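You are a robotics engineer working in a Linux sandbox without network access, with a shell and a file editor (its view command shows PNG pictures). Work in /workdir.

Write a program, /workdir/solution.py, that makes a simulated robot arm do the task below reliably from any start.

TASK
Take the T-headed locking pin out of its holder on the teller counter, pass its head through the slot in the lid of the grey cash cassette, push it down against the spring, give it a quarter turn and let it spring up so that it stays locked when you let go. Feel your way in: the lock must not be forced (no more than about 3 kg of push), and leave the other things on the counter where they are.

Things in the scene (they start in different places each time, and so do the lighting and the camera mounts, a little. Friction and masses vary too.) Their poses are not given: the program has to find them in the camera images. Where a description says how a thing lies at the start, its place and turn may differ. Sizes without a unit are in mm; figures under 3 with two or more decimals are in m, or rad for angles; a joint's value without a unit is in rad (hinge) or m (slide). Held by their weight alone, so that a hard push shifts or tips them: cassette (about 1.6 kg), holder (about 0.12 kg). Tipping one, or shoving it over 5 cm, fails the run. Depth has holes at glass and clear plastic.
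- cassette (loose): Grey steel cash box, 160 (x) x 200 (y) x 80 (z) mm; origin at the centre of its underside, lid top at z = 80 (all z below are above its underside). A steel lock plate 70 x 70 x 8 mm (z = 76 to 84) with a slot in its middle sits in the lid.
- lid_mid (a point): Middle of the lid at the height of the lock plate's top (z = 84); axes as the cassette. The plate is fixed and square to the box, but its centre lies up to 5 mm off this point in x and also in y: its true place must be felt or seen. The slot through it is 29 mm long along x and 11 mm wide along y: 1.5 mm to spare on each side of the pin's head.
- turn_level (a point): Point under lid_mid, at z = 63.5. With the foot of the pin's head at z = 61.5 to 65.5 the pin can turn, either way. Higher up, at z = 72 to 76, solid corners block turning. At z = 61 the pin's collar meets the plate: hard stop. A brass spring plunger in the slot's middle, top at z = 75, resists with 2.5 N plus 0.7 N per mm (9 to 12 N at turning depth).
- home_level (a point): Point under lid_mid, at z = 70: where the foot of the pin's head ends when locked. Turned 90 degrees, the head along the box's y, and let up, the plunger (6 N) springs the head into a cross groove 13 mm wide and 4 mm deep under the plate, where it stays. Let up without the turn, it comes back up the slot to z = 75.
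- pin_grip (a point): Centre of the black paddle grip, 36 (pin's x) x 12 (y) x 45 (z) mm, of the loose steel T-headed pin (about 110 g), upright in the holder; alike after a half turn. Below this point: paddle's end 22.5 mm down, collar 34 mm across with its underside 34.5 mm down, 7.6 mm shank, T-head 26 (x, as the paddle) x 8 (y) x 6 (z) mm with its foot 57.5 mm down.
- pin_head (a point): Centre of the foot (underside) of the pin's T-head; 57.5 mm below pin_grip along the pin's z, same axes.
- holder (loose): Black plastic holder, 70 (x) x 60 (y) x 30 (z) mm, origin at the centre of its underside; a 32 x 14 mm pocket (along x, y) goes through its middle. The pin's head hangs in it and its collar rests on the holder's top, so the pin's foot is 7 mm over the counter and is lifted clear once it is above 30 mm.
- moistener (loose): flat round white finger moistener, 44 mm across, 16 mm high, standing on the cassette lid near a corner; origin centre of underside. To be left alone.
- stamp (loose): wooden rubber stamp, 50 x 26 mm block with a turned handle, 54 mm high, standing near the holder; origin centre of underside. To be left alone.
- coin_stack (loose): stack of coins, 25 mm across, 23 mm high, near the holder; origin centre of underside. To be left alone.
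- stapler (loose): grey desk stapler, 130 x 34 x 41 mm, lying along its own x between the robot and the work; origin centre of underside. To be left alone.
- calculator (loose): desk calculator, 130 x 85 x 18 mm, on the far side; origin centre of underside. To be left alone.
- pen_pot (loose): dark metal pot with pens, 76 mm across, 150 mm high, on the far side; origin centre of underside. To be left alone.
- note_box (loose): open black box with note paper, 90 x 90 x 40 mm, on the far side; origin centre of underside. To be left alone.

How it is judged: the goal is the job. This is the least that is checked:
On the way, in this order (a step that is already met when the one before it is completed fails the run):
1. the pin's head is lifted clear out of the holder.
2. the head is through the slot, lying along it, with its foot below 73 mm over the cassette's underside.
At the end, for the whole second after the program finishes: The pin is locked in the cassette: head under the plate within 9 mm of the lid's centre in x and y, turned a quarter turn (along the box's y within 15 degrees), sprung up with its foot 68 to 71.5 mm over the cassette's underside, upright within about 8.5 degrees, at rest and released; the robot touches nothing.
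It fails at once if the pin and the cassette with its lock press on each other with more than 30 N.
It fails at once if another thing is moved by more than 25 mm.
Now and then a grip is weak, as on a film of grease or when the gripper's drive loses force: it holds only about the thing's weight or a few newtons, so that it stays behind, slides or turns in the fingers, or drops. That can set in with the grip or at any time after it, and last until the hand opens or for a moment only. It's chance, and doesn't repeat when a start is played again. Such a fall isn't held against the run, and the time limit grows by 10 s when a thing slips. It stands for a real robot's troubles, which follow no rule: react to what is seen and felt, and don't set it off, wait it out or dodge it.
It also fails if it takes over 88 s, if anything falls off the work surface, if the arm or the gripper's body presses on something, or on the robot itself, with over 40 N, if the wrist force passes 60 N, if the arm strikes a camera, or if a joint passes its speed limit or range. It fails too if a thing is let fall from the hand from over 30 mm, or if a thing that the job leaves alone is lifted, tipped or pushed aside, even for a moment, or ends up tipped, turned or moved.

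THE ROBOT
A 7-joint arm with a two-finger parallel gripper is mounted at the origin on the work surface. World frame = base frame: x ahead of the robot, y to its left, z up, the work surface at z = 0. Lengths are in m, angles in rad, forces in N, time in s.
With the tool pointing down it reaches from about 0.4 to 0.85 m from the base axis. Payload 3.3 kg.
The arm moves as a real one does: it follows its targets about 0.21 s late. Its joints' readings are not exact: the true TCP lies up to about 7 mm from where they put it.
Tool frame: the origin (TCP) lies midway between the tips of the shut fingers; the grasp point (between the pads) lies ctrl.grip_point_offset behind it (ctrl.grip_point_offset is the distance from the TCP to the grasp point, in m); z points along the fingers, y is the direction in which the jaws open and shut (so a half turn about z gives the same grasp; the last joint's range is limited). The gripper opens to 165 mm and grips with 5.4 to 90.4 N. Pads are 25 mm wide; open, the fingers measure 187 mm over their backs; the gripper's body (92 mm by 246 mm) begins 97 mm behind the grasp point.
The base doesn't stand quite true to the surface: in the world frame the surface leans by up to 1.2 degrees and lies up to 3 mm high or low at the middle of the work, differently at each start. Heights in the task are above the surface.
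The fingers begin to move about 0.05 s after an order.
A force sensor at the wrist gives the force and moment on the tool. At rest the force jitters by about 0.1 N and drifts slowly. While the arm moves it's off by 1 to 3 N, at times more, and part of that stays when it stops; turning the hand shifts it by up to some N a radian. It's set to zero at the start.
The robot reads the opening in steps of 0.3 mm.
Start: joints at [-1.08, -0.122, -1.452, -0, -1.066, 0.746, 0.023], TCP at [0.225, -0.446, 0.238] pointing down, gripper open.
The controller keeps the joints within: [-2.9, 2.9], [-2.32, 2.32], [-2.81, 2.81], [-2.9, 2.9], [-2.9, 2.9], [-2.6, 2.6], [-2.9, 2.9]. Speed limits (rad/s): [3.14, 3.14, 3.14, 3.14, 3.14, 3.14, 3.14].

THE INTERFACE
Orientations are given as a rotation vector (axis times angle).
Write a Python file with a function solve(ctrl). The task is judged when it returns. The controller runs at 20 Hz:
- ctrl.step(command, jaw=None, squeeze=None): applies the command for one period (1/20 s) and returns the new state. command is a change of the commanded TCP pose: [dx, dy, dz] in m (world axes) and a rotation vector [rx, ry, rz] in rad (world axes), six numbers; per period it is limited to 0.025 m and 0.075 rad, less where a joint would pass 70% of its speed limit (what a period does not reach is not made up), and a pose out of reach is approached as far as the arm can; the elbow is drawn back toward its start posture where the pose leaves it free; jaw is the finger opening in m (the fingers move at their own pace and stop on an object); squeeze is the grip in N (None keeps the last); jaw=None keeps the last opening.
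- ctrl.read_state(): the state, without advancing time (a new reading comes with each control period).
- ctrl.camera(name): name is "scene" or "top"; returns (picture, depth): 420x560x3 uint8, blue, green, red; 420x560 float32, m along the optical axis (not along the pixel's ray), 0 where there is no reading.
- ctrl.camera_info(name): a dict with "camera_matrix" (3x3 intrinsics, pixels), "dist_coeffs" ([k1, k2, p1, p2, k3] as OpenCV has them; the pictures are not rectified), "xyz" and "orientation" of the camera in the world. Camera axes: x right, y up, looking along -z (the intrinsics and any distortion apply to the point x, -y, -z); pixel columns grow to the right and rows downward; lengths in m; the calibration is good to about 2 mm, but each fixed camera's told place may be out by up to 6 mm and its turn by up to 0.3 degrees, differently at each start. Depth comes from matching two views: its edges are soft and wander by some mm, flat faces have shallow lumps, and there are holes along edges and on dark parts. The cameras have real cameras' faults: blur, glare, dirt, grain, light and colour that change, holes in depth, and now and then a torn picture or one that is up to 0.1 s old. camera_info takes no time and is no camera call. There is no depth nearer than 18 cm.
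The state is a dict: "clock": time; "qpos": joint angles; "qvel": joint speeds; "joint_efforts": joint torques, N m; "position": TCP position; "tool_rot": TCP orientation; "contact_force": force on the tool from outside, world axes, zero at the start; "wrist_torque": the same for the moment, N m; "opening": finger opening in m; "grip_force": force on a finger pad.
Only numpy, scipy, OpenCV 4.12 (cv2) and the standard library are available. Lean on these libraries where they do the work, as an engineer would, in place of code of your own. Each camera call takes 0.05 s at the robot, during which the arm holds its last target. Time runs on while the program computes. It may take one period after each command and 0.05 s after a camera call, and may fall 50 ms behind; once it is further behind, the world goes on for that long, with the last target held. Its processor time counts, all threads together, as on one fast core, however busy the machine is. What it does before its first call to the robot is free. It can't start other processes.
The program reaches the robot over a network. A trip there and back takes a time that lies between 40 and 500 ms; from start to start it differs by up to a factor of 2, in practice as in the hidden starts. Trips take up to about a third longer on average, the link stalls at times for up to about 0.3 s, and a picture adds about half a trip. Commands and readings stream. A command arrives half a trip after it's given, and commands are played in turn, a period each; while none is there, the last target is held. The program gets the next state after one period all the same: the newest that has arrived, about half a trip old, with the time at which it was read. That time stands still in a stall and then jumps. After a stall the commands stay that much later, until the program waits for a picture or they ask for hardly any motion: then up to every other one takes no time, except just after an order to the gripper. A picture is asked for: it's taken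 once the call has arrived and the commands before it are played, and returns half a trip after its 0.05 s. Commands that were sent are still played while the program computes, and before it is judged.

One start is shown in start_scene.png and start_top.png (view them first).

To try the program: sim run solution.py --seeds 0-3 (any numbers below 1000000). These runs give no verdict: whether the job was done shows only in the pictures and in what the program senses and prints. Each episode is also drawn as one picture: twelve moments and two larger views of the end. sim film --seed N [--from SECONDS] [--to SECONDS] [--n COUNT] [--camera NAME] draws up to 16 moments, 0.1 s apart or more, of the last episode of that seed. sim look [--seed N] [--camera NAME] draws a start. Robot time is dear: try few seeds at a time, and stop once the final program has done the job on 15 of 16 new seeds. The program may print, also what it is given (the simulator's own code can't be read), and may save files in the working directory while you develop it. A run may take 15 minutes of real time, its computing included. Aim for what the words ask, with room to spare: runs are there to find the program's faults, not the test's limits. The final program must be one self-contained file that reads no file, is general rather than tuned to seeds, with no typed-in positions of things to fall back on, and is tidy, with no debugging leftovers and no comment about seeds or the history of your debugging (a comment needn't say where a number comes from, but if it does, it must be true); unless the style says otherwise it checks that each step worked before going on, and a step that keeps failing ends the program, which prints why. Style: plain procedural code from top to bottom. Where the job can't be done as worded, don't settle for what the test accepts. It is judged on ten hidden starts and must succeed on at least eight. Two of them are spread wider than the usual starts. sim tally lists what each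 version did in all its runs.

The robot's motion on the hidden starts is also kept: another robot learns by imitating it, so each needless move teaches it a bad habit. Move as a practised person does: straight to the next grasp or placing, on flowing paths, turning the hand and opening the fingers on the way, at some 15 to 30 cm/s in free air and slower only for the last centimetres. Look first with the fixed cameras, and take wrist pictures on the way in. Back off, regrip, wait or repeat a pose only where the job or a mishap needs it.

View /workdir/start_scene.png

View /workdir/start_top.png

```bash
cd /workdir; ls -la; sim --help; sim run --help; sim look --help; sim film --help; nproc; python3 -V; python3 -c "import matplotlib"
```

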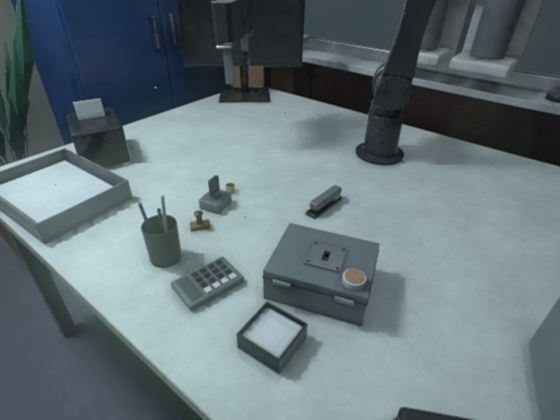

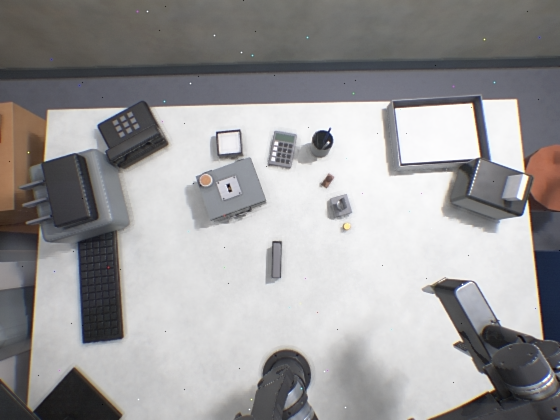

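```text
total 504
drwxr-xr-x  3 agent agent   4096 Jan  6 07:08 .
drwxr-xr-x 23 root  root    4096 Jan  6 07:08 ..
drwxr-xr-x  2 agent agent   4096 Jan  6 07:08 pics
-rw-r--r--  1 agent agent 240479 Jan  1  1970 start_scene.png
-rw-r--r--  1 agent agent 259946 Jan  1  1970 start_top.png
usage: sim [-h] {run,look,film,tally} ...

positional arguments:
  {run,look,film,tally}

options:
  -h, --help            show this help message and exit
usage: sim run [-h] [--seeds SEEDS] [--film] program

positional arguments:
  program

options:
  -h, --help     show this help message and exit
  --seeds SEEDS
  --film
usage: sim look [-h] [--seed SEED] [--camera CAMERA]

options:
  -h, --help       show this help message and exit
  --seed SEED
  --camera CAMERA
usage: sim film [-h] [--seed SEED] [--from START] [--to STOP] [--n N]
                [--camera CAMERA]

options:
  -h, --help       show this help message and exit
  --seed SEED
  --from START
  --to STOP
  --n N
  --camera CAMERA
4
Python 3.13.15
Traceback (most recent call last):
  File "<string>", line 1, in <module>
    import matplotlib
ModuleNotFoundError: No module named 'matplotlib'
```

```bash
cd /workdir; mkdir -p data; cat > grab.py <<'E'
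import numpy as np, pickle, time, os
def solve(ctrl):
    d={'state':ctrl.read_state(),'off':ctrl.grip_point_offset}
    for n in ('scene','top'):
        d[n+'_info']=ctrl.camera_info(n)
        d[n]=[ctrl.camera(n) for _ in range(4)]
    print(d['state'],d['off'],d['scene_info'],d['top_info'],ctrl.read_state()['clock'], [a for a in dir(ctrl) if not a.startswith('_')])
    pickle.dump(d,open('data/g_%d.pkl'%time.time_ns(),'wb'))
E
time sim run grab.py --seeds 0-3; ls -la data pics
```

```text
seed 0: ran (2.34 s)
  peaks (forces smoothed over 0.04 s; joint_speed as a share of its limit): {'wrist_N': 0.02, 'joint_speed': 0.0}
  printed:
    {'clock': 0.0, 'qpos': array([-1.07805264e+00, -1.20146934e-01, -1.45204270e+00,  3.61171550e-05,
           -1.06710956e+00,  7.44907521e-01,  2.20008913e-02]), 'qvel': array([-0.00058816, -0.00028502, -0.00051469, -0.00027292,  0.00045811,
            0.00082441,  0.00050256]), 'joint_efforts': array([-1.48586591e-01, -2.20050370e+01,  3.08524187e+01, -1.61462102e+00,
            2.52766189e+00,  5.72885128e-02,  2.32981752e-02]), 'position': array([ 0.22615138, -0.44570934,  0.23724663]), 'tool_rot': array([-1.64109189e+00, -2.67655387e+00, -1.88263466e-03]), 'contact_force': array([0., 0., 0.]), 'wrist_torque': array([-0.00406226, -0.00262762, -0.00611028]), 'grip_force': 0.0, 'opening': 0.16512000000000002} 0.0115 {'camera_matrix': array([[370.055,   0.   , 279.5  ],
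           [  0.   , 370.055, 209.5  ],
           [  0.   ,   0.   ,   1.   ]]), 'dist_coeffs': array([-0.05,  0.06,  0.  ,  0.  ,  0.  ]), 'xyz': array([1.11406733, 0.43452293, 0.61914372]), 'orientation': array([0.49488777, 1.00130072, 2.07980729])} {'camera_matrix': array([[341.29375,   0.     , 281.18875],
           [  0.     , 340.9525 , 210.34875],
           [  0.     ,   0.     ,   1.     ]]), 'dist_coeffs': array([-5.334e-02,  6.130e-02,  9.000e-05,  2.300e-04, -2.032e-02]), 'xyz': array([ 0.42203702, -0.02553752,  1.21021242]), 'orientation': array([ 0.11841144, -0.10478382, -1.57587211])} 1.0167 ['MotionError', 'camera', 'camera_info', 'grip_point_offset', 'read_state', 'step']
seed 1: ran (2.64 s)
  peaks (forces smoothed over 0.04 s; joint_speed as a share of its limit): {'wrist_N': 0.01, 'joint_speed': 0.0}
  printed:
    {'clock': 0.0, 'qpos': array([-1.08156273e+00, -1.20127414e-01, -1.45204920e+00,  3.05912262e-05,
           -1.06712073e+00,  7.44317736e-01,  2.44476571e-02]), 'qvel': array([-4.62643077e-04,  9.98466119e-05,  1.41531529e-03,  1.91828433e-05,
            3.59551488e-04,  5.96291568e-04,  3.50167440e-04]), 'joint_efforts': array([ 3.15272645e-01, -2.21145499e+01,  3.08588311e+01, -1.42183111e+00,
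            2.53894807e+00,  9.91597562e-02,  2.26789621e-02]), 'position': array([ 0.22468356, -0.44669026,  0.23723198]), 'tool_rot': array([-1.64930796e+00, -2.67205753e+00, -1.43979163e-03]), 'contact_force': array([0., 0., 0.]), 'wrist_torque': array([ 0.00602969, -0.01379565,  0.00408158]), 'grip_force': 0.0, 'opening': 0.16512000000000002} 0.0115 {'camera_matrix': array([[370.055,   0.   , 279.5  ],
           [  0.   , 370.055, 209.5  ],
           [  0.   ,   0.   ,   1.   ]]), 'dist_coeffs': array([-0.05,  0.06,  0.  ,  0.  ,  0.  ]), 'xyz': array([1.12648007, 0.41834196, 0.56528252]), 'orientation': array([0.52854167, 1.02752172, 2.02992304])} {'camera_matrix': array([[341.29375,   0.     , 281.18875],
           [  0.     , 340.9525 , 210.34875],
           [  0.     ,   0.     ,   1.     ]]), 'dist_coeffs': array([-5.334e-02,  6.130e-02,  9.000e-05,  2.300e-04, -2.032e-02]), 'xyz': array([ 4.23613437e-01, -4.61564326e-04,  1.23192259e+00]), 'orientation': array([ 0.1051185 , -0.10547097, -1.58862126])} 1.3083 ['MotionError', 'camera', 'camera_info', 'grip_point_offset', 'read_state', 'step']
seed 2: ran (2.4 s)
  peaks (forces smoothed over 0.04 s; joint_speed as a share of its limit): {'wrist_N': 0.06, 'joint_speed': 0.0}
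  printed:
    {'clock': 0.0, 'qpos': array([-1.07803851e+00, -1.20143278e-01, -1.45447142e+00,  4.58706717e-05,
           -1.06710079e+00,  7.44888007e-01,  2.35154943e-02]), 'qvel': array([ 0.00019094,  0.00082132, -0.00041525, -0.00103141,  0.00076885,
            0.00080249, -0.00010503]), 'joint_efforts': array([-2.54739210e-01, -2.19826222e+01,  2.65004023e+01, -1.65022268e+00,
            2.51609111e+00,  6.25561587e-02, -4.03354949e-03]), 'position': array([ 0.22574681, -0.44493096,  0.23592576]), 'tool_rot': array([-1.64201026, -2.67355522, -0.00378956]), 'contact_force': array([0., 0., 0.]), 'wrist_torque': array([ 0.00151856,  0.00792241, -0.00431484]), 'grip_force': 0.0, 'opening': 0.16512000000000002} 0.0115 {'camera_matrix': array([[370.055,   0.   , 279.5  ],
           [  0.   , 370.055, 209.5  ],
           [  0.   ,   0.   ,   1.   ]]), 'dist_coeffs': array([-0.05,  0.06,  0.  ,  0.  ,  0.  ]), 'xyz': array([1.13044018, 0.44060213, 0.60416552]), 'orientation': array([0.47306891, 1.02736856, 2.05870725])} {'camera_matrix': array([[341.29375,   0.     , 281.18875],
           [  0.     , 340.9525 , 210.34875],
           [  0.     ,   0.     ,   1.     ]]), 'dist_coeffs': array([-5.334e-02,  6.130e-02,  9.000e-05,  2.300e-04, -2.032e-02]), 'xyz': array([ 0.41014418, -0.00248309,  1.2352065 ]), 'orientation': array([ 0.10735844, -0.12673711, -1.55464394])} 1.075 ['MotionError', 'camera', 'camera_info', 'grip_point_offset', 'read_state', 'step']
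seed 3: ran (2.66 s)
  peaks (forces smoothed over 0.04 s; joint_speed as a share of its limit): {'wrist_N': 0.09, 'joint_speed': 0.0}
  printed:
    {'clock': 0.0, 'qpos': array([-1.07797391e+00, -1.20109763e-01, -1.45449875e+00,  4.14332292e-05,
           -1.06715779e+00,  7.43835969e-01,  2.14394222e-02]), 'qvel': array([-7.09092742e-05,  1.26277916e-03, -3.44124308e-04, -7.92250672e-04,
           -3.07517158e-04, -1.24066628e-03, -1.21674689e-04]), 'joint_efforts': array([ -0.519773  , -22.51164268,  26.5361505 ,  -1.76229229,
             2.45196323,   0.16092416,   0.02839296]), 'position': array([ 0.22594289, -0.44523251,  0.23588747]), 'tool_rot': array([-1.63957123, -2.67599921, -0.00305222]), 'contact_force': array([0., 0., 0.]), 'wrist_torque': array([-0.00401302, -0.00557882, -0.00853099]), 'grip_force': 0.0, 'opening': 0.16512000000000002} 0.0115 {'camera_matrix': array([[370.055,   0.   , 279.5  ],
           [  0.   , 370.055, 209.5  ],
           [  0.   ,   0.   ,   1.   ]]), 'dist_coeffs': array([-0.05,  0.06,  0.  ,  0.  ,  0.  ]), 'xyz': array([1.12038989, 0.42862866, 0.60985909]), 'orientation': array([0.46419953, 1.00602912, 2.05608036])} {'camera_matrix': array([[341.29375,   0.     , 281.18875],
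           [  0.     , 340.9525 , 210.34875],
           [  0.     ,   0.     ,   1.     ]]), 'dist_coeffs': array([-5.334e-02,  6.130e-02,  9.000e-05,  2.300e-04, -2.032e-02]), 'xyz': array([ 0.40411357, -0.00842894,  1.22939016]), 'orientation': array([ 0.11790634, -0.0955224 , -1.54555053])} 1.3167 ['MotionError', 'camera', 'camera_info', 'grip_point_offset', 'read_state', 'step']
4 run
data:
total 51480
drwxr-xr-x 2 agent agent     4096 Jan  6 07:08 .
drwxr-xr-x 4 agent agent     4096 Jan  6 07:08 ..
-rw-r--r-- 1 agent agent 13173478 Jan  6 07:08 g_1799219312667087045.pkl
-rw-r--r-- 1 agent agent 13173478 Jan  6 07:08 g_1799219312684335961.pkl
-rw-r--r-- 1 agent agent 13173478 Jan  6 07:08 g_1799219312739126492.pkl
-rw-r--r-- 1 agent agent 13173478 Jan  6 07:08 g_1799219312740040744.pkl

pics:
total 8
drwxr-xr-x 2 agent agent 4096 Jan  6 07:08 .
drwxr-xr-x 4 agent agent 4096 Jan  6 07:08 ..

real	0m5.694s
user	0m0.016s
sys	0m0.008s
```

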